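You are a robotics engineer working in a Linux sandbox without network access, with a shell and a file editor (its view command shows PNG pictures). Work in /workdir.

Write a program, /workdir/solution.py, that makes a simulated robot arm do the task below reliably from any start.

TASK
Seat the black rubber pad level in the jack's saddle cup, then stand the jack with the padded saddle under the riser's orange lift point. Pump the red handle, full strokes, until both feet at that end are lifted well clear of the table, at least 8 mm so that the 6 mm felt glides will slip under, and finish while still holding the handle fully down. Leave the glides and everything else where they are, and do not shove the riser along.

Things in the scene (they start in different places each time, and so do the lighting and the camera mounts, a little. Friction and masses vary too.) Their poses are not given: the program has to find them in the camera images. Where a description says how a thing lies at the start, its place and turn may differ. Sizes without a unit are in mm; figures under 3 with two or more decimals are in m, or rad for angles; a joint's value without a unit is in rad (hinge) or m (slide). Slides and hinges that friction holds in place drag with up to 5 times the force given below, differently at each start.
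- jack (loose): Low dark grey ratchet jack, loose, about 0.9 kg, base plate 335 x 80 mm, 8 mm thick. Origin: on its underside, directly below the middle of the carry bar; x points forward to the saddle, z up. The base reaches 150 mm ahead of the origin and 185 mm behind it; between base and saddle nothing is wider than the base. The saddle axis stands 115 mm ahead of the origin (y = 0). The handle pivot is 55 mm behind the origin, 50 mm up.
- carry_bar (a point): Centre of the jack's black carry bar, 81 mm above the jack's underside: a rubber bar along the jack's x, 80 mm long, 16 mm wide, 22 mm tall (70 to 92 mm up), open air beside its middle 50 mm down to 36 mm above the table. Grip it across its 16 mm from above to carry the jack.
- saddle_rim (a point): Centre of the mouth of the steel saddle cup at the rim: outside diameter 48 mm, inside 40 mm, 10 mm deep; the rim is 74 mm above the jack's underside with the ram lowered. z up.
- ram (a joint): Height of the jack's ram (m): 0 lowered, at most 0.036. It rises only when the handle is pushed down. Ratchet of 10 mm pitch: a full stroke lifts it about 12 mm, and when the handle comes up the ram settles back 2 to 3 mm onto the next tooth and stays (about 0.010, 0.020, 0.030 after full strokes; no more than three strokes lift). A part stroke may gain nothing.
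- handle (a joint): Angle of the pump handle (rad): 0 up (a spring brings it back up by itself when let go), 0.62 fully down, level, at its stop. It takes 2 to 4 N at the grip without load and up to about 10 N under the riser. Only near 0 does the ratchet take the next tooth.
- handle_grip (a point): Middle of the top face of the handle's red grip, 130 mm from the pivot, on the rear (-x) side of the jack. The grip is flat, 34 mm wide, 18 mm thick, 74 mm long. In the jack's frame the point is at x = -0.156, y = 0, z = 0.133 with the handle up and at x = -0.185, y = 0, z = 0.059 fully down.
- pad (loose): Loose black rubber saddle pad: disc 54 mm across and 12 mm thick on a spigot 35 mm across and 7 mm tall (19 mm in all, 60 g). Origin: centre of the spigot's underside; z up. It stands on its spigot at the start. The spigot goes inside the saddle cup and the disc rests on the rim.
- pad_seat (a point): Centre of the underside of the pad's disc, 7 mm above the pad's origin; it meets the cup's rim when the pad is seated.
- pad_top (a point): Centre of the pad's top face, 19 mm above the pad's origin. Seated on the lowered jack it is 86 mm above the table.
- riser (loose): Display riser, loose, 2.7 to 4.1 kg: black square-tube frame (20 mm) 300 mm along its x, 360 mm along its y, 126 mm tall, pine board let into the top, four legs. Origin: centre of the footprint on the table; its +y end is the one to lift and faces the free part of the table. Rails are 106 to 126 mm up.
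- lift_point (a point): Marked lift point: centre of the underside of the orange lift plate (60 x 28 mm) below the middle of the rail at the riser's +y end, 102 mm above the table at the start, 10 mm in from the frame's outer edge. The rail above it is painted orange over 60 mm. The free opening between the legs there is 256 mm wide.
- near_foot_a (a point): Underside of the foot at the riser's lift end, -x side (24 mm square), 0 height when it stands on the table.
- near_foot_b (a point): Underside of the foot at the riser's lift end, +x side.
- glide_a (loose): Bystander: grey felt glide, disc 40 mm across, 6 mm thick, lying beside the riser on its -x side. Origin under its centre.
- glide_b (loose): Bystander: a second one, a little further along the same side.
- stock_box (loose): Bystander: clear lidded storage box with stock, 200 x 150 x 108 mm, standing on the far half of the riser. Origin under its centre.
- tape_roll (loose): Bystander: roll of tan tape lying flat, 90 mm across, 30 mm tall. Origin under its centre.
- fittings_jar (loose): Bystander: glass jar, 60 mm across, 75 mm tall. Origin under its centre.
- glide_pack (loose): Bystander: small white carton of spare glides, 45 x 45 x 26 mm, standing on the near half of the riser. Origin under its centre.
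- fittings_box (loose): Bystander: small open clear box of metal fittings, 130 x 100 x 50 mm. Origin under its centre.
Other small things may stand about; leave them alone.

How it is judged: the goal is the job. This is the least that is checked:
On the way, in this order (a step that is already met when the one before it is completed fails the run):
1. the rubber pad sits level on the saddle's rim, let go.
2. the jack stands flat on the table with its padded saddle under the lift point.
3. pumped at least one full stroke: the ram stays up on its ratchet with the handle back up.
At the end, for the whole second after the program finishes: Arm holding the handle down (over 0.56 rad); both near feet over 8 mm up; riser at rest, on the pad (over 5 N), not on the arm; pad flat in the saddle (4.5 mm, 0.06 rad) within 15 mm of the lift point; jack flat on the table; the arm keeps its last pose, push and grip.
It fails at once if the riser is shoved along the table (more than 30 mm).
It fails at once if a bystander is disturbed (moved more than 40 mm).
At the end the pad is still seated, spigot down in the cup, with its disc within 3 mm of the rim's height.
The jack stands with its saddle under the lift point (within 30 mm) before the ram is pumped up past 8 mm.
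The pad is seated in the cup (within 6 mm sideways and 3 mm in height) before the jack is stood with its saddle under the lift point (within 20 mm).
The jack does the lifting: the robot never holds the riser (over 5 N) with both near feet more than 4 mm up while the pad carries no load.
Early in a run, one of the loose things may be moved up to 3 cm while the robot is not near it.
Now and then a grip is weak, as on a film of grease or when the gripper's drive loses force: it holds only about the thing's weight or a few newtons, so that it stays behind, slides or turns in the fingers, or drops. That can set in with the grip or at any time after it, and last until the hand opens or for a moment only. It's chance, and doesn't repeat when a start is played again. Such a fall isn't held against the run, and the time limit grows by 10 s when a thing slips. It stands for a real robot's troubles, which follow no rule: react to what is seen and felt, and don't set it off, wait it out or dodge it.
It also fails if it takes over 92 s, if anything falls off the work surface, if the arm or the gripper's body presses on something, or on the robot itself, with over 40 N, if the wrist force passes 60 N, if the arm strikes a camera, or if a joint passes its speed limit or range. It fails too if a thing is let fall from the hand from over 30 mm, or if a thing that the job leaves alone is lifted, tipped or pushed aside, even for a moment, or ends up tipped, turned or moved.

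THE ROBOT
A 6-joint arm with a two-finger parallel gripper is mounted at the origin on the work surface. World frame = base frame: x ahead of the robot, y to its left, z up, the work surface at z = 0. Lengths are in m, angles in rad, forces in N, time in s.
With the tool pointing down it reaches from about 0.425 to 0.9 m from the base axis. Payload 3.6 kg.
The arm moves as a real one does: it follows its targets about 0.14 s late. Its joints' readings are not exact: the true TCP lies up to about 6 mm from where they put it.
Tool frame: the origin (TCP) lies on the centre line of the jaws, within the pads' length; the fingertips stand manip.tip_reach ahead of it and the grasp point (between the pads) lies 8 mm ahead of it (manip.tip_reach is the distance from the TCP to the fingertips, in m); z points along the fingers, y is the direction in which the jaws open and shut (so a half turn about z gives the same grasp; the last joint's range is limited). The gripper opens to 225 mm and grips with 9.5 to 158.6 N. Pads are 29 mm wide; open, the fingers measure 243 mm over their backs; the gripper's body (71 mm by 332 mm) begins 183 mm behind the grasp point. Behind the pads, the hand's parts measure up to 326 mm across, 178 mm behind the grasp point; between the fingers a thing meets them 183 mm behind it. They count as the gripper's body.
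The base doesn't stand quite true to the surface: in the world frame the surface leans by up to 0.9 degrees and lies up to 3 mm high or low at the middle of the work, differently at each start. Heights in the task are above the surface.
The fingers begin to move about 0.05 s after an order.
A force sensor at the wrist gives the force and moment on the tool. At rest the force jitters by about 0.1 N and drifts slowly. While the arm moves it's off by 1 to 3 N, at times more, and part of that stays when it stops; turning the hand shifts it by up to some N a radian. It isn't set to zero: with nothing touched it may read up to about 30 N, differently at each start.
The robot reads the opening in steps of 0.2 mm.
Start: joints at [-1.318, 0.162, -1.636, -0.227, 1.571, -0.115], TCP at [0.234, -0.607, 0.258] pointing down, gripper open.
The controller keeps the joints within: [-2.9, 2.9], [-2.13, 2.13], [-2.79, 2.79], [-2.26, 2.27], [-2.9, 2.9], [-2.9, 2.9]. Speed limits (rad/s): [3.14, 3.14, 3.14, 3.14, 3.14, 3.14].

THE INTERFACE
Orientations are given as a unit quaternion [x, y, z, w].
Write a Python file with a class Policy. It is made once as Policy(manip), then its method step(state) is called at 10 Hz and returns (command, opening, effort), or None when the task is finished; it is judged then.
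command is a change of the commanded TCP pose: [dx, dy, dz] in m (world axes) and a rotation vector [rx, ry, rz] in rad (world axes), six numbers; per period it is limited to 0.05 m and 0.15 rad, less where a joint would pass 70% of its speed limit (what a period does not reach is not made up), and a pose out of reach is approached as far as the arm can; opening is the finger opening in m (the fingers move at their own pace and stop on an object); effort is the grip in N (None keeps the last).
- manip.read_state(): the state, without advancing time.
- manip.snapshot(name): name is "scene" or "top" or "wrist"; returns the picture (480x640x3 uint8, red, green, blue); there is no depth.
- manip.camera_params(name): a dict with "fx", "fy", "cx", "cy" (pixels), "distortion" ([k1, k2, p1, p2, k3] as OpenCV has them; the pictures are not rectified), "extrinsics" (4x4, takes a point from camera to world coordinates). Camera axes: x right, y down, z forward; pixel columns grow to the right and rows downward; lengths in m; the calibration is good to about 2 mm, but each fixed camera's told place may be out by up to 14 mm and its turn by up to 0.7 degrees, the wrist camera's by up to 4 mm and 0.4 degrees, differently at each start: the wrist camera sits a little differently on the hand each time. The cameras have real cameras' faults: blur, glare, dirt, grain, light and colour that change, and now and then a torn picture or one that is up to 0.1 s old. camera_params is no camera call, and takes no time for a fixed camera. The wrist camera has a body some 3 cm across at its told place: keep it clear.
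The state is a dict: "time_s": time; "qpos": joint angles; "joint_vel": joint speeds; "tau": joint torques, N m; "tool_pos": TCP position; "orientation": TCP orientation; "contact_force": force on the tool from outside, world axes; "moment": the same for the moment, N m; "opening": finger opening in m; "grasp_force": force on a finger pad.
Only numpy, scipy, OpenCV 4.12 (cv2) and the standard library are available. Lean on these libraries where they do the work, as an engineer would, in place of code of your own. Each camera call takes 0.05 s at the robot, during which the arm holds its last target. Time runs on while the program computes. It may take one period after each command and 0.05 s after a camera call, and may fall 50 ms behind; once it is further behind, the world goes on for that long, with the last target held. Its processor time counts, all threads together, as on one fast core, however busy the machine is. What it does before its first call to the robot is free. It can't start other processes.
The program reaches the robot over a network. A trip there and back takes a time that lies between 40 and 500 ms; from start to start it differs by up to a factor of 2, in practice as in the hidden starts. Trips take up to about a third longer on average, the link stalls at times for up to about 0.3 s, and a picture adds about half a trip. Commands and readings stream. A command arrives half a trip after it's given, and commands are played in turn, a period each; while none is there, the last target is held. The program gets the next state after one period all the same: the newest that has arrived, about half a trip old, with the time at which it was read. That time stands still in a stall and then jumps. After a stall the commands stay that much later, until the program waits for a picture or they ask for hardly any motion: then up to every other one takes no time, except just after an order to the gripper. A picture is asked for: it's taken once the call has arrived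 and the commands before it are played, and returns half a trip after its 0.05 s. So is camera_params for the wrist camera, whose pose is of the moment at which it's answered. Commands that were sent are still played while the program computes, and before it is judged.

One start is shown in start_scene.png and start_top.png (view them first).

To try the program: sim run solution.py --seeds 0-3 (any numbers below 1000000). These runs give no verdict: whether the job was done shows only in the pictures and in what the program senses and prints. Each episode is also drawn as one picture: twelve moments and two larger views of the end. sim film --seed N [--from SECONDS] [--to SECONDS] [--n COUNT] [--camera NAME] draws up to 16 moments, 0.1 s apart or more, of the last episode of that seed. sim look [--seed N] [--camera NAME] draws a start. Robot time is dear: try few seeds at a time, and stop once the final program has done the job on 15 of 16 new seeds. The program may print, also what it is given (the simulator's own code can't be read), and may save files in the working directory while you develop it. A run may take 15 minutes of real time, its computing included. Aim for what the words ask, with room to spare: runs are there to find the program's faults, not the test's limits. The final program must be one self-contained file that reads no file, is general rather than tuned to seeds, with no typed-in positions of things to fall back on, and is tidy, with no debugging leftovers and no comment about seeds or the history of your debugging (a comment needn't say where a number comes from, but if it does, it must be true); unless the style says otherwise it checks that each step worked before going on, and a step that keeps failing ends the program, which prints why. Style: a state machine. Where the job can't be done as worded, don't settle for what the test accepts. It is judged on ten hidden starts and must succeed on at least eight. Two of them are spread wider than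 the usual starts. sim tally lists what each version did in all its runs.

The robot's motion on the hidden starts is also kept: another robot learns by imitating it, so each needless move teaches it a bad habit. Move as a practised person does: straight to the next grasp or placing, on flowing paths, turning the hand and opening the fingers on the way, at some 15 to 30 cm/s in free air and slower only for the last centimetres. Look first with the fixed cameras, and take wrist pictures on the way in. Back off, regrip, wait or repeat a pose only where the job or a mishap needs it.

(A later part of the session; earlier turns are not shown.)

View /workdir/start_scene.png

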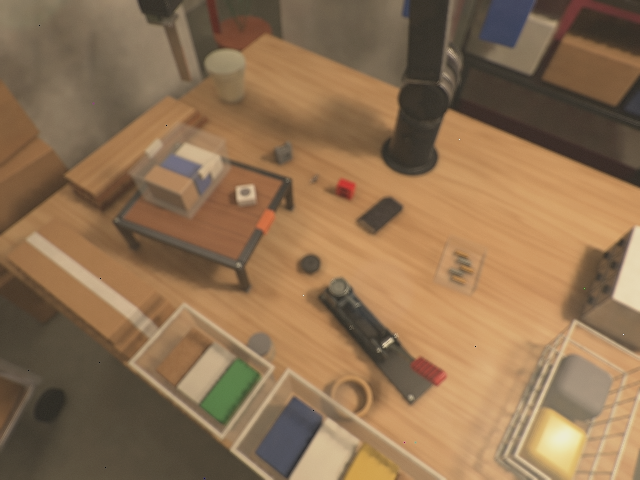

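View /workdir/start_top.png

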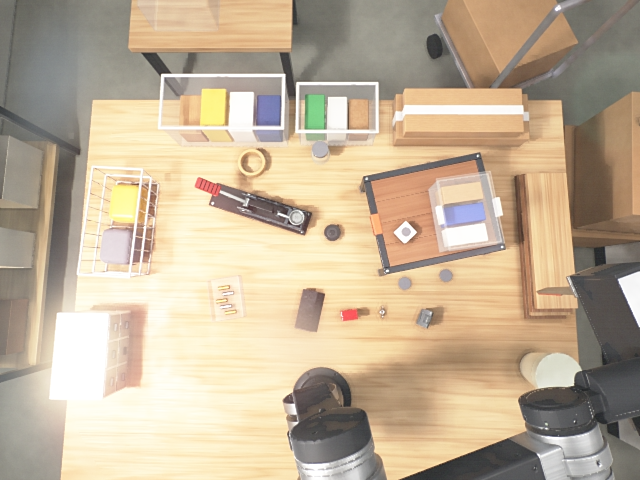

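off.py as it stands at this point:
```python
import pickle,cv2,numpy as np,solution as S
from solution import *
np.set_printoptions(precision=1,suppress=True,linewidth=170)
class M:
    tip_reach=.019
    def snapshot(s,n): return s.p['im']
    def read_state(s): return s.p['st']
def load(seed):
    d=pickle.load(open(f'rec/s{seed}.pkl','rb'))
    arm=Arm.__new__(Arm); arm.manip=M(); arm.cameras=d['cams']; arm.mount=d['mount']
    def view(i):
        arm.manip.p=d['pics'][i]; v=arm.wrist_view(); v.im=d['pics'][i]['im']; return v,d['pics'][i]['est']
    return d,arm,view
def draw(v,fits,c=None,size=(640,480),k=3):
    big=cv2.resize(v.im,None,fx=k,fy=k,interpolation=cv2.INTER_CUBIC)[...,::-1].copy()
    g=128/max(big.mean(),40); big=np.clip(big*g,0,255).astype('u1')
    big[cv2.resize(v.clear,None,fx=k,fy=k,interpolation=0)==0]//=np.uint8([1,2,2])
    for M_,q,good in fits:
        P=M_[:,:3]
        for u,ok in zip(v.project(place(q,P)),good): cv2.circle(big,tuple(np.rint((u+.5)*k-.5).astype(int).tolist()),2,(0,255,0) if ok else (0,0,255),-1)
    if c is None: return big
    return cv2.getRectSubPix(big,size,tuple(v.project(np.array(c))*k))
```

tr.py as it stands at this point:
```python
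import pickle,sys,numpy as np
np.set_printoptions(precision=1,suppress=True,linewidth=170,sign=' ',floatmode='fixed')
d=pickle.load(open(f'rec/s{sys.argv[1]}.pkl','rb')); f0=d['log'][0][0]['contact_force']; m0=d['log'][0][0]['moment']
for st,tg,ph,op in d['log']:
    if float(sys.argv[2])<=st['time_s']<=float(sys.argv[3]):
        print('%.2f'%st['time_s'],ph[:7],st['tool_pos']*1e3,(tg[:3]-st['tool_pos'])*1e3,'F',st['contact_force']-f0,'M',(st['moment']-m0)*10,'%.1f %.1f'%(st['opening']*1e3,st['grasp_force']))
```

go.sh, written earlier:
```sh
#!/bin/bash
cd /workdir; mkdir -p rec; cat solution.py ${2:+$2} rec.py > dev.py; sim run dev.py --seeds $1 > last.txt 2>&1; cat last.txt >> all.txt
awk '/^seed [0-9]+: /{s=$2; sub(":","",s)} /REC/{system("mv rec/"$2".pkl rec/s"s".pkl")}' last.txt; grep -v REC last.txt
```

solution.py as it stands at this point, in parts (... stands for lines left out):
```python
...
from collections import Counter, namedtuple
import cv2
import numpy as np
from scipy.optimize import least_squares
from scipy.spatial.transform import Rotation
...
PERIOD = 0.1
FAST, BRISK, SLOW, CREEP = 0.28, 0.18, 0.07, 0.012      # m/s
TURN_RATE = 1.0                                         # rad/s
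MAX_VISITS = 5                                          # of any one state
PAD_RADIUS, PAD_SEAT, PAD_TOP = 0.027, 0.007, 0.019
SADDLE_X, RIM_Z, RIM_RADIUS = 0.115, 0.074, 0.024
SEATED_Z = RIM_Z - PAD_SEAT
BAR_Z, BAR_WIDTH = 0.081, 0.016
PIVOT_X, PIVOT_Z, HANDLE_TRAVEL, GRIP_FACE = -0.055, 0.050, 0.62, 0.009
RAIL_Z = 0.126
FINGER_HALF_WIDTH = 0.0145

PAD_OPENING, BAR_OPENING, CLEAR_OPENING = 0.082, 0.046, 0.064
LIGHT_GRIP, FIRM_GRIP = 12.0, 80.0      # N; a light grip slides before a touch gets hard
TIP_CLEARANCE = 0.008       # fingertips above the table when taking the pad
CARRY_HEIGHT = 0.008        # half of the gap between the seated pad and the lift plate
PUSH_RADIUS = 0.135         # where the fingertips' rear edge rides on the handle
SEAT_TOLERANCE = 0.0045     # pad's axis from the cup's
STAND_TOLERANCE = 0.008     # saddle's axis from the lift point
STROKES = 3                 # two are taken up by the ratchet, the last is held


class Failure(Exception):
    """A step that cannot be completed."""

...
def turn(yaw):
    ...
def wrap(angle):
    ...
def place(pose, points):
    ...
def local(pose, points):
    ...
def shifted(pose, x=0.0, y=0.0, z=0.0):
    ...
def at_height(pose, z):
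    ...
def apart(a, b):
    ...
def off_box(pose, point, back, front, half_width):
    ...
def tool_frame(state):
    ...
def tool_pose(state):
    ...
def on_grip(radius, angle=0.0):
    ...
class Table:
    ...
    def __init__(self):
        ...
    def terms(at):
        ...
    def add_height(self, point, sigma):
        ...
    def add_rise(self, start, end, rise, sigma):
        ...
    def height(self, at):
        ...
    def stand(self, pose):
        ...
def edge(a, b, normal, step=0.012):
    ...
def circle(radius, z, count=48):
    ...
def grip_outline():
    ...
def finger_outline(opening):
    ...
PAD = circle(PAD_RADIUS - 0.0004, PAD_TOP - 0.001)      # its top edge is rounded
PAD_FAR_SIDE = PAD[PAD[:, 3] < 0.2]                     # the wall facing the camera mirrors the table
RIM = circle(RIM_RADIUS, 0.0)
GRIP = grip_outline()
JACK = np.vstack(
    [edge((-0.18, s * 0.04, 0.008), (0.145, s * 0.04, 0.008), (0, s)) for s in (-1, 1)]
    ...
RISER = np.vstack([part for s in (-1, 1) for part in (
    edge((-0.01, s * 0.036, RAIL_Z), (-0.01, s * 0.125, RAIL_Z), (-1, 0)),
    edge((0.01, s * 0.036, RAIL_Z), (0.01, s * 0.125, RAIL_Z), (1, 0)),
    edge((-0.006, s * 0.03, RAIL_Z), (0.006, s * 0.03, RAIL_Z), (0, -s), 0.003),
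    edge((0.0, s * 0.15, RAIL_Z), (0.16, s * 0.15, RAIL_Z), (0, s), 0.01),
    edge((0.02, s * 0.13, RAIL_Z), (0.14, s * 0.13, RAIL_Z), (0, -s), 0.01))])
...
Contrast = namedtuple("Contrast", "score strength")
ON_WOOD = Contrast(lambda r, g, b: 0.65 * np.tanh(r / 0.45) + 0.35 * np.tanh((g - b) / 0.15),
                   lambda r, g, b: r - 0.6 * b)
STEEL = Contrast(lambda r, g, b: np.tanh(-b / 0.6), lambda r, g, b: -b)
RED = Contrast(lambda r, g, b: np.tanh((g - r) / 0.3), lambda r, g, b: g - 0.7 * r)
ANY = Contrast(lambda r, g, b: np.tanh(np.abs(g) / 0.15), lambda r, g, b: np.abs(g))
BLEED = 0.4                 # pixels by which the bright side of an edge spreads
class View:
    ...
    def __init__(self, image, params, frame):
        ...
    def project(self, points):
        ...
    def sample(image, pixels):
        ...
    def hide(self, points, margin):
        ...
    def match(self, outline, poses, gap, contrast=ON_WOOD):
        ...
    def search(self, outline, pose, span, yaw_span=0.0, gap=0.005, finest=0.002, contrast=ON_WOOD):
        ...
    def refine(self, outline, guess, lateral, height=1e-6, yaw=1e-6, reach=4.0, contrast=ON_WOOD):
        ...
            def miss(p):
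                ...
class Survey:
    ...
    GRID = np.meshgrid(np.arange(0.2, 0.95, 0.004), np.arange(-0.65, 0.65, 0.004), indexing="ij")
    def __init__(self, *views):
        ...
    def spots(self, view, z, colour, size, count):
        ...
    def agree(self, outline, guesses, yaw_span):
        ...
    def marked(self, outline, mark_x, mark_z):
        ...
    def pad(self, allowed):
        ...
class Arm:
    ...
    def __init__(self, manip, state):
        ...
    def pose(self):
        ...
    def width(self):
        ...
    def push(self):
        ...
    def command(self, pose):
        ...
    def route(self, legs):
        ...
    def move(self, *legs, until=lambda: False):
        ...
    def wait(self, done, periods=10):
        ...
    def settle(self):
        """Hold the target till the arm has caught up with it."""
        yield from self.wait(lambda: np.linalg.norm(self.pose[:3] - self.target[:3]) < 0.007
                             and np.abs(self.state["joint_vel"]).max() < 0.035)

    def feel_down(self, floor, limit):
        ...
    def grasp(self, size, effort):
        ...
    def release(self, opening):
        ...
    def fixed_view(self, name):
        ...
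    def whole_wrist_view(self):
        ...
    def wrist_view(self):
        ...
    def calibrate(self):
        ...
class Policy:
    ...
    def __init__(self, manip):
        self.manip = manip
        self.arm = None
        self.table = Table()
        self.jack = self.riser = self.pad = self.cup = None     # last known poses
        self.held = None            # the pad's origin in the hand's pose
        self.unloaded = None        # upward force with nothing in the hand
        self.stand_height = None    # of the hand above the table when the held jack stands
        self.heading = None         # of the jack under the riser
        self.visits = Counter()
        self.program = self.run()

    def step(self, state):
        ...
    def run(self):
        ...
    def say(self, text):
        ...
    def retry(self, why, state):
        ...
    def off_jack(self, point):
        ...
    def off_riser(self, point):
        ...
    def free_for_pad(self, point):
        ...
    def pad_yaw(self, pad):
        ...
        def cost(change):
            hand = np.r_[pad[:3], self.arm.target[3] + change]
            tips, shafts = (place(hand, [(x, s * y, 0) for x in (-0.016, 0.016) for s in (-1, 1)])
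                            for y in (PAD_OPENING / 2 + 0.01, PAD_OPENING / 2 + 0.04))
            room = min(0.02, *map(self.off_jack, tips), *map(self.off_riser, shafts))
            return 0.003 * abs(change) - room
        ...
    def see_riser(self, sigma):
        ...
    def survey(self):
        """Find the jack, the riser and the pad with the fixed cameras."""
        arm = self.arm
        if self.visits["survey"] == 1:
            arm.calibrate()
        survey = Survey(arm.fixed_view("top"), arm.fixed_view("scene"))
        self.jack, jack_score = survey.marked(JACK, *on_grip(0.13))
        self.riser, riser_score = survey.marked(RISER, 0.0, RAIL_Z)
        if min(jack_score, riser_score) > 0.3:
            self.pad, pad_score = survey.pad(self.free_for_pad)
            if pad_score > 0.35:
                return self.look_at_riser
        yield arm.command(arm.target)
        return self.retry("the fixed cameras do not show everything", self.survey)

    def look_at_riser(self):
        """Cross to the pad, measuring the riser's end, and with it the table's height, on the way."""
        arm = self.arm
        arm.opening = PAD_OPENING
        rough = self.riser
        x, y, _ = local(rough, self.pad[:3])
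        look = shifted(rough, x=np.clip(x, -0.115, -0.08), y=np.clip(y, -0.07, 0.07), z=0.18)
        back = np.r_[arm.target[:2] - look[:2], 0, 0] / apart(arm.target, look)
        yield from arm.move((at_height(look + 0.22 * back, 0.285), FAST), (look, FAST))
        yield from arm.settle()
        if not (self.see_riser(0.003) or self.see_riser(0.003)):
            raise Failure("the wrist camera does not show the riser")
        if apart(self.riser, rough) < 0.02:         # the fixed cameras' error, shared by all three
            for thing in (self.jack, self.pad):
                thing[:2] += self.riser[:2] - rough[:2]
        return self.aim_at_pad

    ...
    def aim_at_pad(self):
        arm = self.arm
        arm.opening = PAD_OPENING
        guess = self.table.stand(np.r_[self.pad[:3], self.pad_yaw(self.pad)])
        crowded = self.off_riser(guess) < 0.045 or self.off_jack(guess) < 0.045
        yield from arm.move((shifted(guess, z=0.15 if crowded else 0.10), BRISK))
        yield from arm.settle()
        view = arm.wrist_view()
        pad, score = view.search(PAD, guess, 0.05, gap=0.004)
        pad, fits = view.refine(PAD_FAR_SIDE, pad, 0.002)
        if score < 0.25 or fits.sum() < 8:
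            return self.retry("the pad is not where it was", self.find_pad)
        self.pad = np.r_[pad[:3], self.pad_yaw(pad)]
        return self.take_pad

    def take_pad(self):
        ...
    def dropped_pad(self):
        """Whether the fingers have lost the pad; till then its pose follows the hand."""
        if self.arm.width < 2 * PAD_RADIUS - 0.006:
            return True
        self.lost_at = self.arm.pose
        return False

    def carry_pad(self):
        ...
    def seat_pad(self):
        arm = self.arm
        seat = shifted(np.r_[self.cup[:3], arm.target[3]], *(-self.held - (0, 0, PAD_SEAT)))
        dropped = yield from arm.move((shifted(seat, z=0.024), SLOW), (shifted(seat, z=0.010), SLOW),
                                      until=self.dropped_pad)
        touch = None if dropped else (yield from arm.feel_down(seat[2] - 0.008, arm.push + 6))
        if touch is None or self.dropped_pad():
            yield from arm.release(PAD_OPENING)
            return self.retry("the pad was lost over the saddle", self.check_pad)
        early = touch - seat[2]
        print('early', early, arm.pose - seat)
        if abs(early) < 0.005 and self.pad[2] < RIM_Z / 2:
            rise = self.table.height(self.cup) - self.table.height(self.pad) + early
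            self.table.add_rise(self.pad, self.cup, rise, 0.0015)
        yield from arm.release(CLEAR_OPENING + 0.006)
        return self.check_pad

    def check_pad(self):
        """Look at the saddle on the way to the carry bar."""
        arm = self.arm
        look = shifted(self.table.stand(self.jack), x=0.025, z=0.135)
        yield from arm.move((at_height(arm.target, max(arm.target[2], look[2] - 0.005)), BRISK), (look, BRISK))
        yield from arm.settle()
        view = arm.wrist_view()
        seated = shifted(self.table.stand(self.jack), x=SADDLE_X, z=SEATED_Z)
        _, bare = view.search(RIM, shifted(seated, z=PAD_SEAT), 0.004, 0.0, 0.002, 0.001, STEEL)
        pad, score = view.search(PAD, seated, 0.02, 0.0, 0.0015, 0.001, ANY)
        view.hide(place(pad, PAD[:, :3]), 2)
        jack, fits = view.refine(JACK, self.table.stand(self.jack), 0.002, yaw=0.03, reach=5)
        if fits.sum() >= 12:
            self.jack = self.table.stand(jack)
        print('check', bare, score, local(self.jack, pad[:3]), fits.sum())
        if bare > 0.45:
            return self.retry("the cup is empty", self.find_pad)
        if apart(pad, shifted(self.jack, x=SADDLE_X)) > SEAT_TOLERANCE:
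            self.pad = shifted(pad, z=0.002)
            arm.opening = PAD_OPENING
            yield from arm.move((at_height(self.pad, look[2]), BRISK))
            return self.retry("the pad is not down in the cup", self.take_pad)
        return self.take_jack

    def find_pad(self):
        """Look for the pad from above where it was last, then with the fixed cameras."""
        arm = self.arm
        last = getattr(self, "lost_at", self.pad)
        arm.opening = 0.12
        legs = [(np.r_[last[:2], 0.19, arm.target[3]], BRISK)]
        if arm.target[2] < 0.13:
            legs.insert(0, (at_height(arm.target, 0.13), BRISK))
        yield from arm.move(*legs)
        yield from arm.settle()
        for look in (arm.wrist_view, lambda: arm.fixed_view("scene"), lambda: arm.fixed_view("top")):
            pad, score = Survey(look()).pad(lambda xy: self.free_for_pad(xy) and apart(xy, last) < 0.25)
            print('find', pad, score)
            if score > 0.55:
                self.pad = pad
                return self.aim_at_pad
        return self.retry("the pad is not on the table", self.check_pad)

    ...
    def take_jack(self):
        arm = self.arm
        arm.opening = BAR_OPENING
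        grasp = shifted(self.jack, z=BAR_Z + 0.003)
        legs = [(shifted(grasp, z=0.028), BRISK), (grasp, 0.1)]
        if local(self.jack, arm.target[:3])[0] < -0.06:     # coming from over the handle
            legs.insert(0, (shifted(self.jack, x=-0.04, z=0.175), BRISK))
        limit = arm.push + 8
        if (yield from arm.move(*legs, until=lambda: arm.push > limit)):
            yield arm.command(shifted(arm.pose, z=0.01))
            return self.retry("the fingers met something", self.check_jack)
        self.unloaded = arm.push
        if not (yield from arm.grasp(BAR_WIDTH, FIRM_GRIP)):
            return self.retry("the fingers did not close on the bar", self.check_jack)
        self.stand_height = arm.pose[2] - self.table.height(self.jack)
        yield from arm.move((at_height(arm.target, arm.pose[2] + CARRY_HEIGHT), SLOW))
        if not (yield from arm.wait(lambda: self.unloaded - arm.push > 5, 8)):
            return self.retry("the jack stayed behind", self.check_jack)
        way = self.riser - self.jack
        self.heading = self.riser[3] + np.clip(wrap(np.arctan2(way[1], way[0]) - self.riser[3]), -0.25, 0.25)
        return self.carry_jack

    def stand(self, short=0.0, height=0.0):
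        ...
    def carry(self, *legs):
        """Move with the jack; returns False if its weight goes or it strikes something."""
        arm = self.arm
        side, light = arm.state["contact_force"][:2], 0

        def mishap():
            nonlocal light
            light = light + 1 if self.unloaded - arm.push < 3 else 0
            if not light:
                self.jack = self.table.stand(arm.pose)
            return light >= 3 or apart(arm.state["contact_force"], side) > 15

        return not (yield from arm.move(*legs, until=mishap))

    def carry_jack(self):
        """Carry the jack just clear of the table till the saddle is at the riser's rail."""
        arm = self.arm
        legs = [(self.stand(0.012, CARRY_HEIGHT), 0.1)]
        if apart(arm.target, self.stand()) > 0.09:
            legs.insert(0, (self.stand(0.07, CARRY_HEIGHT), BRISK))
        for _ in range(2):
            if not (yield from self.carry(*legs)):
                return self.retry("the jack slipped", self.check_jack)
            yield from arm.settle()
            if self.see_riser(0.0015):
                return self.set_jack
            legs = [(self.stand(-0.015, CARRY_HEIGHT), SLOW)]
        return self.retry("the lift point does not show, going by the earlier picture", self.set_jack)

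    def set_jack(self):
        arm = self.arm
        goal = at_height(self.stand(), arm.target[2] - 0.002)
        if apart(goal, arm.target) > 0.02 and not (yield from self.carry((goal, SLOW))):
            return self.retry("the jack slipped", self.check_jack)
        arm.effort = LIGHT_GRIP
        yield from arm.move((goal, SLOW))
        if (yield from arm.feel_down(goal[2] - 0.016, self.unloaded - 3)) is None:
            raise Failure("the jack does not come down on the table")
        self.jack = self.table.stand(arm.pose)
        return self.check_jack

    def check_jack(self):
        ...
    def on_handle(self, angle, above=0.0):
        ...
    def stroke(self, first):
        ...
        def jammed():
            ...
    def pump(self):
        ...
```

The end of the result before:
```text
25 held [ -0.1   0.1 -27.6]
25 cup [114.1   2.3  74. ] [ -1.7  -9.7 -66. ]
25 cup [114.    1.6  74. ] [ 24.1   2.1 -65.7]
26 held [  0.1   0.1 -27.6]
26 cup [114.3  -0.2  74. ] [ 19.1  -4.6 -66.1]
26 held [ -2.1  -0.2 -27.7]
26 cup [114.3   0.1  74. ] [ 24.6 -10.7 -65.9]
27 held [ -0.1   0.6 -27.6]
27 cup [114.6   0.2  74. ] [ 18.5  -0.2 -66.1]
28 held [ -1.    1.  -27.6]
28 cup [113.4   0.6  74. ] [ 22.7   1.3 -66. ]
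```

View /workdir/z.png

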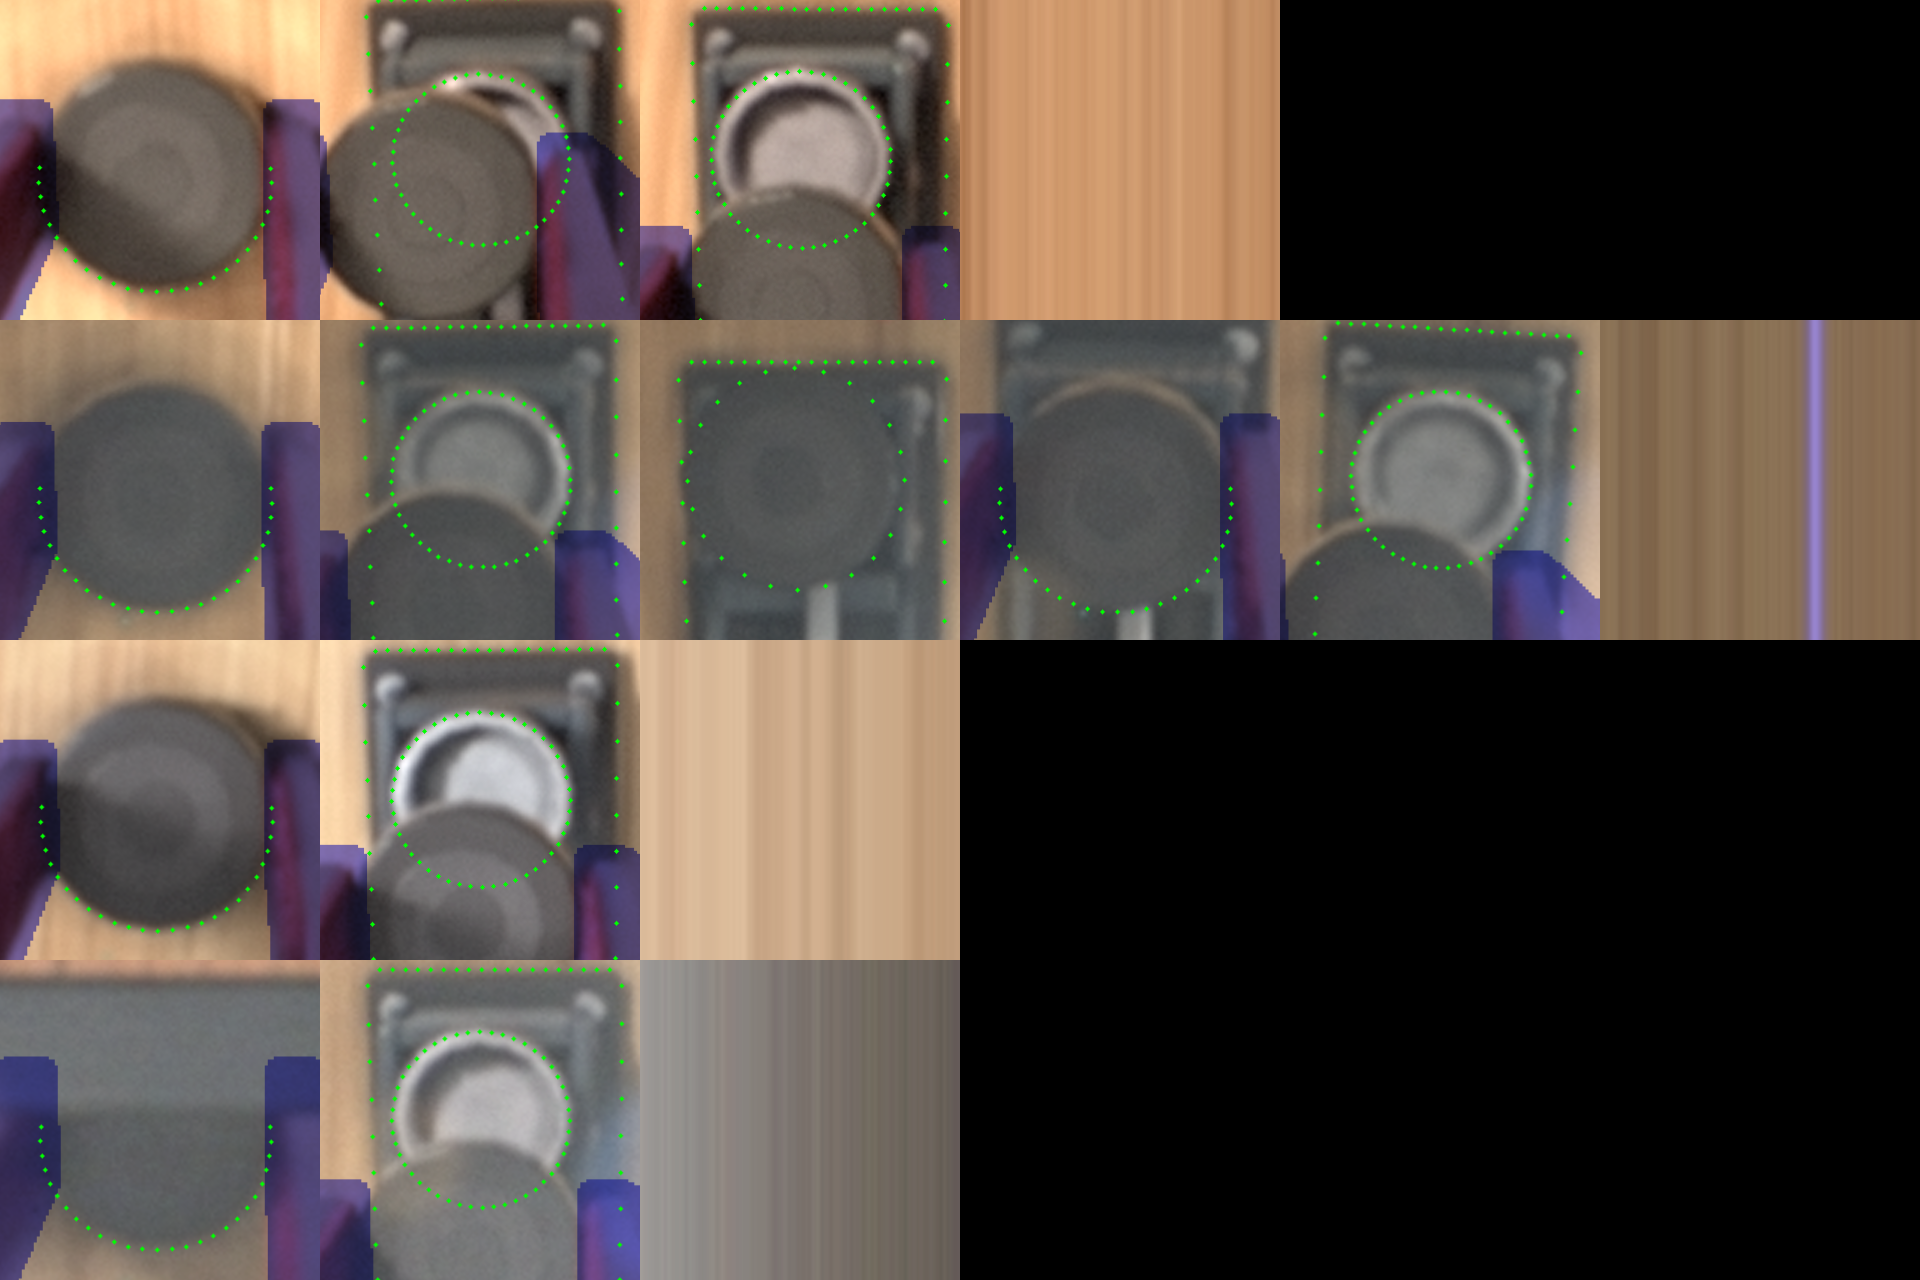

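```bash
cd /workdir; cat > t9.py <<'E'
from off import *
import sys
for seed in sys.argv[1:]:
    d,arm,view=load(seed); out=[]
    for i,p in enumerate(d['pics']):
        if p['phase'] in('look_at_riser','carry_jack'):
            v,e=view(i); q,s=v.search(RISER,e['riser'],.045,.05,.006); q,g=v.refine(RISER,q,.005,.008,.03,5); out.append('%s z %.1f n %d'%(q[:2]*1e3,q[2]*1e3,g.sum()))
    print(seed,*out)
E
python3 t9.py 25 26 27 28
python3 - <<'E'
s=open('solution.py').read()
def R(a,b):
    global s
    assert s.count(a)==1,(a,s.count(a)); s=s.replace(a,b)
R("LIGHT_GRIP, FIRM_GRIP = 12.0, 80.0","LIGHT_GRIP, FIRM_GRIP = 10.0, 80.0")
R("PUSH_RADIUS =","SET_DOWN_DRIFT = 0.0035     # the hand strays this far outward as its joints turn from lifting to lowering\nPUSH_RADIUS =")
R("SEAT_TOLERANCE = 0.0045     # pad's axis from the cup's\n","")
R('''        """Hold the target till the arm has caught up with it."""
        yield from self.wait(lambda: np.linalg.norm(self.pose[:3] - self.target[:3]) < 0.007
                             and np.abs(self.state["joint_vel"]).max() < 0.035)
''','''        """Hold the target till the arm has caught up; a target out of its reach is given up."""
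        def arrived():
            error = self.pose - self.target
            return np.linalg.norm(error[:3]) < 0.007 and abs(wrap(error[3])) < 0.015

        def still():
            return np.abs(self.state["joint_vel"]).max() < 0.035

        if not (yield from self.wait(lambda: arrived() and still(), 15)) and still():
            self.target = self.pose
''')
R("            return 0.003 * abs(change) - room","            return 0.003 * abs(change) - room + (abs(self.arm.state[\"qpos\"][5] - change) > 2.5)")
R("0.285), FAST)","0.30), FAST)")
R("        self.held = None ","        self.last_seen = None       # where to start looking for a lost pad\n        self.held = None ")
R('''        """Whether the fingers have lost the pad; till then its pose follows the hand."""''','''        """Whether the fingers have lost the pad; till then its place follows the hand."""''')
R("self.lost_at = self.arm.pose","self.last_seen = self.arm.pose")
R('last = getattr(self, "lost_at", self.pad)','last = self.last_seen')
R("        crowded = self.off_riser","        self.last_seen = guess\n        crowded = self.off_riser")
R('"the pad was lost over the saddle"','"the pad gave no firm touch on the rim"')
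R('''        seated = shifted(self.table.stand(self.jack), x=SADDLE_X, z=SEATED_Z)
        _, bare''','''        if self.cup is None:
            self.jack, _ = view.search(JACK, self.table.stand(self.jack), 0.04, 0.05)
        seated = shifted(self.table.stand(self.jack), x=SADDLE_X, z=SEATED_Z)
        _, bare''')
R('''        pad, score = view.search(PAD, seated, 0.02, 0.0, 0.0015, 0.001, ANY)
        view.hide(place(pad, PAD[:, :3]), 2)
''','''        _, centred = view.search(PAD, seated, 0.0025, 0.0, 0.0015, 0.001, ANY)
        pad, best = view.search(PAD, seated, 0.025, 0.0, 0.0015, 0.001, ANY)
        view.hide(place(seated, PAD[:, :3]), 4)
''')
R("print('check', bare, score,","print('check', bare, centred, best,")
R("if apart(pad, shifted(self.jack, x=SADDLE_X)) > SEAT_TOLERANCE:","if best > centred + 0.1:")
R('''        legs = [(shifted(grasp, z=0.028), BRISK), (grasp, 0.1)]
''','''        legs = [(grasp, 0.1)]
        if arm.target[2] > grasp[2] + 0.028:
            legs.insert(0, (shifted(grasp, z=0.028), BRISK))
''')
R('''            return self.retry("the jack stayed behind", self.check_jack)''','''            yield from arm.release(BAR_OPENING)
            return self.retry("the jack stayed behind", self.take_jack)''')
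a=s.index("        side, light = "); b=s.index("    def carry_jack")
s=s[:a]+'''        side, light, held_at = arm.state["contact_force"], 0, arm.pose

        def mishap():
            nonlocal light, held_at
            if self.unloaded - arm.push > 3:
                light, held_at = 0, arm.pose
            else:
                light += 1
            return light >= 3 or arm.width < BAR_WIDTH - 0.005 or apart(arm.state["contact_force"], side) > 15

        if (yield from arm.move(*legs, until=mishap)):
            self.jack = self.table.stand(np.r_[(held_at[:3] + arm.target[:3]) / 2, arm.pose[3]])
            return False
        return True

'''+s[b:]
R('''        goal = at_height(self.stand(), arm.target[2] - 0.002)
''','''        goal = at_height(self.stand(), arm.target[2] - 0.002)
        goal[:2] *= 1 - SET_DOWN_DRIFT / np.hypot(*goal[:2])
''')
open('solution.py','w').write(s)
E
cat > inj.py <<'E'


_P0 = Policy
import os as _o
class Policy(_P0):
    """fault injection, development only"""
    def __init__(s, m):
        super().__init__(m); s.mode=open('/workdir/mode').read().split(); s.ph=''; s.n=0; s.on=False; s.used=False
    def say(s,t):
        if ' ' not in t: s.ph=t; s.n=0
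        super().say(t)
    def seat_pad(s):
        if s.mode[0]=='off' and s.visits['seat_pad']==1: s.held=s.held-[float(s.mode[1]),float(s.mode[2]),0]
        return (yield from super().seat_pad())
    def step(s,st):
        r=super().step(st); s.n+=1
        if r is None: return r
        if s.mode[0] in('loose','drop') and not s.used and s.ph==s.mode[1] and s.n>=int(s.mode[2]): s.on=s.used=True; s.w=st['opening']; s.k=0
        if s.on:
            s.k+=1
            if r[1]>0.03 or (s.mode[0]=='drop' and s.k>3): s.on=False
            else: r=(r[0],s.w+0.003,r[2])
        return r
E
echo "off 0.0045 0" > mode; ./go.sh 29 inj.py; echo "off 0 -0.0045" > mode; ./go.sh 30 inj.py;  echo "loose carry_jack 9" > mode; ./go.sh 31 inj.py; echo "drop carry_pad 6" > mode; ./go.sh 32 inj.py
```

```text
25 [ 541.7 -174.8] z -0.5 n 45 [ 541.2 -176.3] z -1.5 n 36
26 [ 571.9 -167.2] z -6.0 n 58 [ 572.  -167.5] z -4.8 n 44
27 [ 513.5 -196.4] z -3.2 n 62 [ 514.4 -195.9] z -1.7 n 39
28 [ 596.6 -105.8] z 0.7 n 58 [ 596.7 -105.9] z 2.1 n 39
seed 29: ran (30.8 s, 0.16 s of it while the program computed)
  peaks (forces smoothed over 0.04 s; joint_speed as a share of its limit): {'wrist_N': 27.42, 'joint_speed': 0.4}
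  printed:
      0.0 s  survey
      0.2 s  look_at_riser
      3.6 s  aim_at_pad
      5.1 s  take_pad
      6.9 s  carry_pad
      9.2 s  seat_pad
    early 0.00788731447217593 [ 0.0013 -0.0002  0.007   0.0001]
     11.1 s  check_pad
    check 0.12687753 0.6944094 0.64273924 [0.1196 0.0025 0.067 ] 29
     12.4 s  take_jack
     14.4 s  carry_jack
     16.6 s  set_jack
     17.9 s  check_jack
    P5 0.7983433 45 [ 0.0018  0.0016 -0.    ] [ 0.0029  0.0021 -0.0001]
     20.0 s  pump
    stop -0.0025606397342285286 0.9088632634728655
    stop -0.0009319611541312306 3.392127527270077
    stop -0.000995133663667755 3.52444930682168
     29.4 s  done: the riser is up and the handle is held down
seed 29 drawn, picture: /workdir/pics/film_28_29.png
1 run
seed 30: ran (31.38 s, 0.24 s of it while the program computed)
  peaks (forces smoothed over 0.04 s; joint_speed as a share of its limit): {'wrist_N': 27.5, 'joint_speed': 0.29}
  printed:
      0.0 s  survey
      0.2 s  look_at_riser
      3.6 s  aim_at_pad
      5.0 s  take_pad
      6.7 s  carry_pad
      8.7 s  seat_pad
    early 0.0028874046089768513 [ 0.0013 -0.      0.002   0.    ]
     11.1 s  check_pad
    check 0.15612727 0.74899316 0.65198606 [ 0.1173 -0.0014  0.067 ] 28
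     12.5 s  take_jack
     14.3 s  carry_jack
     17.2 s  set_jack
     18.1 s  check_jack
    P5 0.86387503 44 [ 0.0001  0.0039 -0.    ] [0.0008 0.0035 0.001 ]
     20.6 s  pump
    stop -0.0027183773689950508 0.9640141879024533
    stop -0.0003650928142809179 1.2016828906786259
    stop -0.0004242826232840474 3.2329203647528533
     30.0 s  done: the riser is up and the handle is held down
seed 30 drawn, picture: /workdir/pics/film_29_30.png
1 run
seed 31: ran (37.68 s, 0.22 s of it while the program computed)
  peaks (forces smoothed over 0.04 s; joint_speed as a share of its limit): {'wrist_N': 31.21, 'joint_speed': 0.37}
  printed:
      0.0 s  survey
      0.2 s  look_at_riser
      3.8 s  aim_at_pad
      5.5 s  take_pad
      7.4 s  carry_pad
      9.5 s  seat_pad
    early 0.0009591401024585805 [ 0.0021 -0.      0.0008 -0.    ]
     11.9 s  check_pad
    check 0.115070224 0.73983335 0.67326784 [0.1169 0.0005 0.067 ] 32
     13.5 s  take_jack
     15.4 s  carry_jack
     16.4 s  the jack slipped
     16.4 s  check_jack
    P5 0.6748849 42 [-0.0084  0.0026  0.    ] [-0.2279 -0.0373  0.002 ]
     18.8 s  the saddle is 231 mm from the lift point
     18.8 s  take_jack
     21.4 s  carry_jack
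     23.6 s  set_jack
     25.0 s  check_jack
    P5 0.89249253 39 [-0.0004  0.0013  0.    ] [-0.0002 -0.001  -0.    ]
     27.3 s  pump
    stop 0.001379281912754285 1.0166029925724018
    stop 0.0001517459409521582 1.1837242999382624
    stop -0.0005201967910546251 2.9985026340318655
     36.3 s  done: the riser is up and the handle is held down
seed 31 drawn, picture: /workdir/pics/film_30_31.png
1 run
seed 32: ran (37.56 s, 0.23 s of it while the program computed)
  peaks (forces smoothed over 0.04 s; joint_speed as a share of its limit): {'wrist_N': 35.47, 'joint_speed': 0.32}
  printed:
      0.0 s  survey
      0.2 s  look_at_riser
      4.0 s  aim_at_pad
      5.2 s  take_pad
      7.0 s  carry_pad
      8.1 s  the pad slipped out
      8.1 s  find_pad
    find [ 0.462 -0.018  0.     0.   ] 0.8352401
      9.4 s  aim_at_pad
     10.8 s  take_pad
     12.6 s  carry_pad
     14.6 s  seat_pad
    early -0.0003189081958814982 [ 0.002  -0.0003 -0.0006 -0.    ]
     17.2 s  check_pad
    check 0.10857216 0.6925978 0.62804264 [0.1158 0.0003 0.067 ] 34
     18.7 s  take_jack
     20.7 s  carry_jack
     23.1 s  set_jack
     24.5 s  check_jack
    P5 0.86321807 46 [ 0.0005  0.0019 -0.    ] [0.0011 0.0003 0.0001]
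     26.8 s  pump
    stop 0.0012659966063098549 1.4662473987276394
    stop -0.00036592366599483284 0.7899379293859177
    stop -0.00038307182158671405 3.3924085122598058
     36.2 s  done: the riser is up and the handle is held down
seed 32 drawn, picture: /workdir/pics/film_31_32.png
1 run
```

```bash
cd /workdir; for s in "29 10.3 11.1" "30 10.0 11.1" "31 11.2 11.9" "32 16.5 17.2"; do python3 tr.py $s; echo; done; python3 tr.py 32 7 9 ; cat > t10.py <<'E'
from off import *
import sys
row=[]
for seed in sys.argv[1:]:
    d,arm,view=load(seed); P=d['pics']
    for i,p in enumerate(P):
        if p['phase']=='check_pad':
            v,e=view(i); q=shifted(e['jack'],x=SADDLE_X,z=SEATED_Z); row.append(draw(v,[(PAD[::2],q,[1]*99)],q[:3],(480,480),4))
cv2.imwrite('z.png',np.hstack(row))
E
python3 t10.py 29 30 31 32
```

View /workdir/z.png

```text
10.31 seat_pa [ 574.1   80.3  105.2] [ 0.0  0.2 -4.2] F [ 0.2  0.0 -0.7] M [-0.4  0.2 -0.4] 53.5 10.0
10.40 seat_pa [ 574.3   80.3  104.0] [-0.1  0.2 -4.2] F [ 0.1 -0.4 -0.1] M [-0.2  0.2 -0.5] 53.5 10.0
10.50 seat_pa [ 574.3   80.3  102.8] [-0.2  0.2 -4.2] F [ 0.2 -0.2  0.6] M [ 0.3  0.5 -0.3] 53.5 10.0
10.60 seat_pa [ 574.7   80.3  102.1] [-0.6  0.2 -4.6] F [-0.3  1.0  5.0] M [ 3.7  3.2 -0.6] 53.5 10.0
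10.70 seat_pa [ 575.2   80.3  101.3] [-1.0  0.2  0.0] F [-0.8  2.7  8.2] M [ 8.5  3.6 -0.3] 53.5 10.0
10.80 seat_pa [ 575.5   80.4  100.4] [-1.3  0.2  0.9] F [-1.4  3.2  9.9] M [11.1  4.7 -0.4] 53.5 10.0
10.90 seat_pa [ 575.5   80.4  100.1] [-1.3  0.1  1.3] F [-0.9  3.7  9.0] M [11.5  3.1 -0.2] 53.5 10.0
11.01 seat_pa [ 574.9   80.3   99.6] [-0.7  0.2  1.7] F [ 1.1  0.2  1.0] M [ 0.3 -1.2 -0.3] 60.8 0.0
11.10 check_p [ 573.3   80.3   98.6] [ 0.9  0.2  5.7] F [ 0.2 -0.5  0.3] M [-0.4  0.2 -0.3] 68.5 0.0

10.03 seat_pa [ 479.3  162.2  103.9] [-0.4  0.2 -5.0] F [-0.1  0.2 -0.7] M [-1.3 -0.1  0.3] 53.7 10.0
10.12 seat_pa [ 479.2  162.1  102.4] [-0.3  0.2 -4.7] F [-0.1  0.0 -0.5] M [-1.4 -0.0  0.3] 53.7 10.0
10.22 seat_pa [ 479.1  162.1  101.0] [-0.2  0.2 -4.4] F [ 0.0  0.4 -0.1] M [-1.5  0.0  0.2] 53.7 10.0
10.32 seat_pa [ 479.0  162.1   99.6] [-0.1  0.2 -4.3] F [ 0.1  0.2 -0.5] M [-1.3  0.0  0.2] 53.7 10.0
10.43 seat_pa [ 479.0  162.1   98.3] [-0.1  0.3 -4.2] F [ 0.1 -0.1 -0.5] M [-1.4  0.0  0.1] 53.7 10.0
10.53 seat_pa [ 479.0  162.1   97.1] [-0.1  0.3 -4.1] F [-0.0  0.1 -0.4] M [-1.4 -0.0  0.2] 53.7 10.0
10.62 seat_pa [ 479.3  162.2   96.1] [-0.4  0.2 -4.4] F [ 0.6  1.1  2.3] M [ 2.0 -2.8  0.1] 53.7 10.0
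10.72 seat_pa [ 479.8  162.3   95.4] [-0.9  0.1  0.0] F [ 1.5  2.6  5.3] M [ 7.0 -5.6  0.2] 53.7 10.0
10.82 seat_pa [ 480.2  162.3   94.5] [-1.3  0.0  0.9] F [ 1.8  3.7  3.2] M [ 4.3 -5.1  0.2] 53.7 10.0
10.93 seat_pa [ 479.3  162.2   93.4] [-0.4  0.2  2.1] F [ 0.6  0.6  0.1] M [ 1.1 -2.2  0.4] 53.7 10.0
11.03 seat_pa [ 478.3  162.0   92.7] [ 0.5  0.4  2.7] F [ 0.4  0.7 -0.3] M [-0.9 -1.0  0.2] 60.0 0.0

11.22 seat_pa [ 532.7  137.9   95.1] [-0.1  0.3 -4.4] F [-0.2 -0.2 -0.4] M [-0.1 -0.1 -0.4] 53.7 10.0
11.32 seat_pa [ 532.7  137.9   93.9] [-0.1  0.3 -4.3] F [ 0.2 -0.3 -0.3] M [-0.1 -0.0 -0.7] 53.7 10.0
11.43 seat_pa [ 532.7  137.9   92.7] [-0.1  0.3 -4.3] F [-0.0 -0.2 -0.1] M [ 0.1  0.0 -0.5] 53.7 10.0
11.53 seat_pa [ 533.7  138.1   92.5] [-1.1  0.1  0.0] F [-4.1 -0.7 14.8] M [-2.3 15.5 -0.6] 53.7 10.0
11.62 seat_pa [ 534.7  138.2   92.3] [-2.1  0.0  0.2] F [-5.3 -0.8 22.6] M [-3.2 21.0 -0.9] 53.7 10.0
11.72 seat_pa [ 534.9  138.2   91.9] [-2.3 -0.0  0.5] F [-4.5 -0.2 18.1] M [-1.3 14.5 -0.9] 53.7 10.0
11.82 seat_pa [ 534.2  138.1   91.4] [-1.6  0.1  1.1] F [-0.1 -0.3 -1.6] M [-0.2 -0.2 -0.4] 58.2 0.0

16.51 seat_pa [ 518.1  120.7   95.0] [-0.1  0.2 -4.4] F [ 0.2  0.0  0.0] M [ 0.0  1.0  0.1] 53.7 10.0
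16.61 seat_pa [ 518.1  120.7   93.8] [-0.1  0.2 -4.4] F [ 0.1 -0.1  0.1] M [-0.0  1.0  0.1] 53.7 10.0
16.71 seat_pa [ 518.1  120.5   92.6] [-0.1  0.5 -4.4] F [-0.1 -0.1 -0.5] M [-0.2  0.8  0.1] 53.7 10.0
16.81 seat_pa [ 519.0  120.5   92.2] [-1.0  0.4  0.0] F [-2.9 -0.2 13.2] M [-0.8 12.7  0.0] 53.7 10.0
16.91 seat_pa [ 520.0  120.6   92.0] [-2.0  0.3  0.3] F [-5.7 -0.1 19.7] M [-1.0 22.3 -0.1] 53.7 10.0
17.01 seat_pa [ 520.1  120.6   91.4] [-2.1  0.3  0.8] F [-5.5  0.4 19.4] M [  1.3  21.1   0.1] 53.7 10.0
17.11 seat_pa [ 519.5  120.6   91.0] [-1.5  0.4  1.2] F [ 0.3  0.1  0.0] M [-0.1  0.4  0.2] 57.4 0.0

7.12 carry_p [478.9 -74.6  25.3] [  0.5   3.4  11.5] F [-0.4 -0.1  2.3] M [ 0.2  0.7  0.1] 53.7 10.0
7.22 carry_p [478.9 -74.6  25.3] [  2.3  12.8  26.9] F [-0.2  0.0  2.5] M [ 0.2  0.5  0.1] 53.7 10.0
7.33 carry_p [476.7 -73.9  25.7] [  7.8  28.4  45.1] F [ 0.8 -0.2 -1.5] M [-0.2 -0.7  0.1] 53.7 10.0
7.42 carry_p [474.2 -71.4  31.1] [ 14.3  45.8  58.4] F [-1.1 -1.9 -2.5] M [-2.1  1.7  0.3] 53.7 10.0
7.53 carry_p [476.1 -64.1  43.9] [ 16.3  58.8  63.2] F [-0.6 -2.5 -1.7] M [-2.7  1.2  0.2] 53.7 10.0
7.62 carry_p [479.6 -50.6  60.8] [ 16.8  64.9  60.1] F [-0.3 -1.9 -1.3] M [-1.7  0.9  0.1] 53.7 10.0
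7.72 carry_p [483.8 -32.7  79.0] [ 16.3  65.6  49.6] F [ 0.1 -1.1  0.5] M [-0.5  0.7  0.3] 55.6 0.0
7.83 carry_p [488.2 -13.2  96.5] [ 15.5  64.1  35.1] F [ 0.4  0.4  2.0] M [ 0.3  0.6  0.2] 56.6 0.0
7.92 carry_p [ 492.3    6.2  111.0] [ 14.8  62.3  21.8] F [ 0.4  0.2  2.0] M [ 0.3  0.5 -0.0] 56.6 0.0
8.03 carry_p [ 496.2   25.0  120.5] [ 14.5  61.1  13.4] F [-0.2  0.4  2.8] M [ 0.5  1.3  0.1] 52.9 0.0
8.12 find_pa [ 499.9   43.1  126.3] [ 10.3  40.9   9.5] F [-0.4  0.7  0.6] M [ 0.5  1.5  0.2] 41.0 0.0
8.22 find_pa [ 504.3   60.7  130.7] [  4.3  16.7  11.1] F [-0.3  0.2  1.7] M [ 0.1  1.6 -0.0] 27.7 0.0
8.32 find_pa [ 507.3   76.0  132.5] [-1.3 -9.4 19.3] F [ 0.6  4.1 -0.6] M [ 5.1 -0.5  0.4] 25.7 0.0
8.43 find_pa [ 508.2   80.2  134.4] [ -5.3 -26.8  29.4] F [ 0.2  2.1  1.0] M [ 2.6 -0.3  0.2] 37.8 0.0
8.53 find_pa [ 506.3   78.3  137.3] [ -6.3 -37.2  37.9] F [ 0.2  1.9 -3.0] M [ 2.9  0.0  0.4] 51.1 0.0
8.62 find_pa [ 505.0   69.9  146.7] [ -7.2 -38.3  37.2] F [ 0.9  0.6 -1.2] M [ 1.5 -0.5  0.3] 64.5 0.0
8.72 find_pa [ 502.7   58.2  158.0] [ -6.1 -31.7  30.6] F [-0.0  0.4 -0.1] M [ 0.3  0.2  0.2] 78.0 0.0
8.82 find_pa [ 500.1   46.3  169.3] [ -3.9 -21.3  20.7] F [-0.4 -0.8  0.9] M [-0.5  0.3  0.2] 91.5 0.0
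8.93 find_pa [ 497.9   36.4  178.6] [ -1.7 -11.4  11.4] F [-0.3 -0.9  0.7] M [-1.2  0.6  0.0] 104.9 0.0
```

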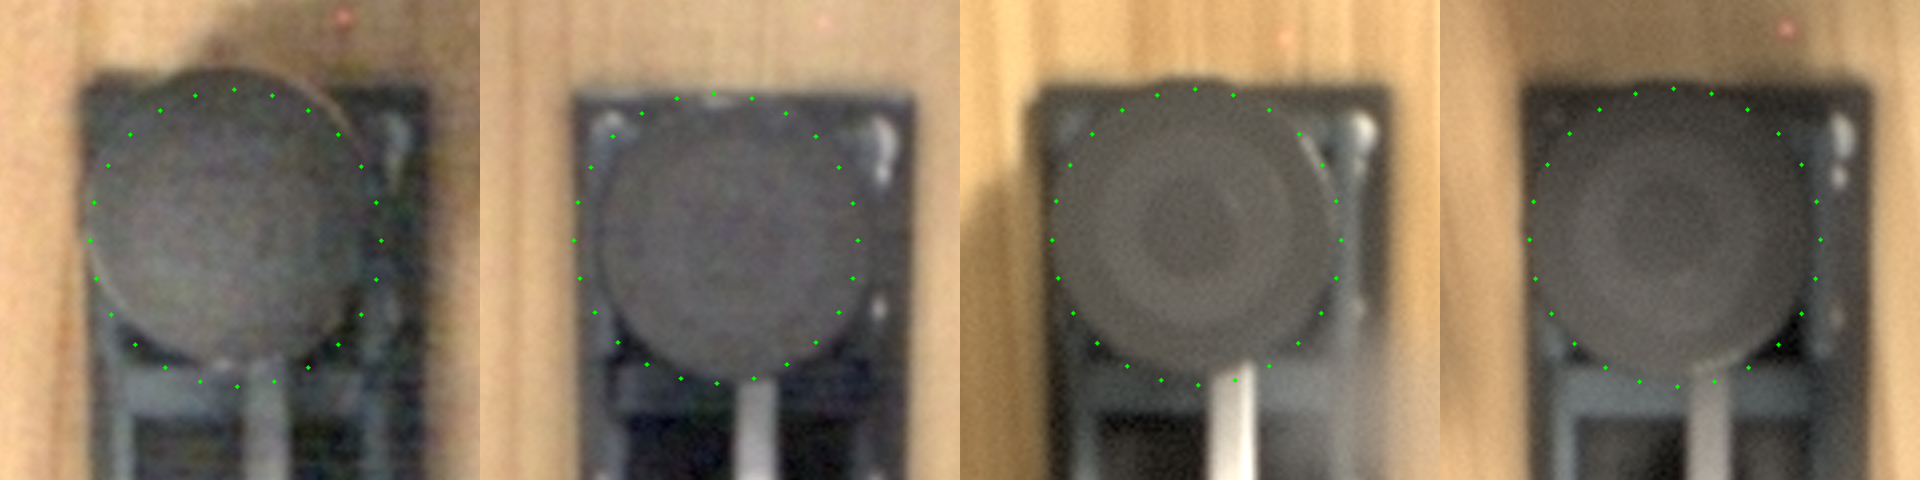

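```bash
cd /workdir; cat > t11.py <<'E'
from off import *
import glob
np.set_printoptions(precision=1)
def both(v,c0):
    c,_=v.search(RIM,c0,.02,0,.002,.001,STEEL); full,g=v.refine(RIM,c,.003,height=.005,reach=3,contrast=STEEL)
    fx,g1=v.refine(RIM,c,.003,reach=3,contrast=STEEL)
    fr,g2=v.refine(RIM[RIM[:,3]>0.05],c,.003,reach=3,contrast=STEEL); print('front-full',local(fx,fr[:3])*1e3,'dz free',(full[2]-c[2])*1e3,g.sum(),g2.sum())
for f,z in zip(sorted(glob.glob('d2/*.pkl')),(-.001,-.004)):
    d=pickle.load(open(f,'rb')); n,im,p,st=d['pics'][3]; both(View(im,p,p['extrinsics']),shifted(d['j'],x=SADDLE_X,z=RIM_Z+z))
d,arm,view=load(20); v,e=view(6); both(v,shifted(np.r_[.4502,.2661,-.001,-2.0],x=SADDLE_X,z=RIM_Z))
for seed in (21,22,23,24,25,26,27,28,29,30,31,32):
    d,arm,view=load(seed); P=d['pics']
    for i,p in enumerate(P):
        if p['phase'] in('check_pad','take_jack'):
            v,e=view(i); seated=shifted(e['jack'],x=SADDLE_X,z=SEATED_Z)
            v.hide(place(seated,PAD[:,:3]),3); j,f=v.refine(JACK,e['jack'],.004,yaw=.03,reach=5); v.clear[:]=1
            seated=shifted(j,x=SADDLE_X,z=SEATED_Z)
            g=np.arange(-.025,.0251,.001); poses=seated+np.stack(np.meshgrid(g,g,[0.],[0.]),-1).reshape(-1,4); m=v.match(PAD,poses,.0012,ANY)
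            near=np.hypot(*(poses-seated)[:,:2].T)<.0035
            print(seed,'near %.2f far %.2f'%(m[near].max(),m[~near].max()),local(seated,poses[m.argmax()][:3])*1e3,'jack',local(e['jack'],j[:3])*1e3, 'cup', local(j,e['cup'][:3])*1e3 if 'cup' in e else '')
E
python3 t11.py
```

```text
front-full [-0.8  0.1  0. ] dz free -11.368440319174153 46 23
front-full [-0.6 -0.1  0. ] dz free -7.6687701378646 48 23
front-full [-0.3 -0.2  0. ] dz free -10.65526970634536 40 22
21 near 0.77 far 0.73 [-1.2  2.9  0. ] jack [-1.4 -2.4 -0. ] cup 
22 near 0.68 far 0.60 [1.7 1.5 0. ] jack [ 1.5 -1.3 -0. ] cup 
23 near 0.76 far 0.72 [0.5 3.  0. ] jack [-0.6 -0.3 -0. ] cup 
24 near 0.79 far 0.74 [ 3.2 -0.2  0. ] jack [ 1.5 -0.  -0. ] cup 
25 near 0.76 far 0.76 [0.4 2.  0. ] jack [-0.3  0.3 -0. ] cup [114.4   1.1  74. ]
26 near 0.49 far 0.45 [0. 2. 0.] jack [ 0.2 -0.2 -0. ] cup [114.1  -0.3  74. ]
26 near 0.44 far 0.42 [0.9 2.  0. ] jack [-0.3 -0.2 -0. ] cup [114.6  -0.4  74. ]
27 near 0.72 far 0.69 [0.1 3.  0. ] jack [0.8 0.3 0. ] cup [113.8  -0.4  74. ]
28 near 0.54 far 0.53 [1.3 2.9 0. ] jack [0.2 0.1 0. ] cup [113.2   0.5  74. ]
29 near 0.62 far 0.67 [4.3 2.5 0. ] jack [ 0.1  0.1 -0. ] cup [114.   -1.1  74. ]
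30 near 0.68 far 0.68 [ 1.9 -1.1  0. ] jack [-1.1 -0.6 -0. ] cup [115.    0.8  74. ]
31 near 0.69 far 0.64 [2. 1. 0.] jack [ 1.  -0.3  0. ] cup [113.7  -0.5  74. ]
32 near 0.65 far 0.58 [2.  0.3 0. ] jack [ 0.7  0.4 -0. ] cup [113.8  -0.6  74. ]
```

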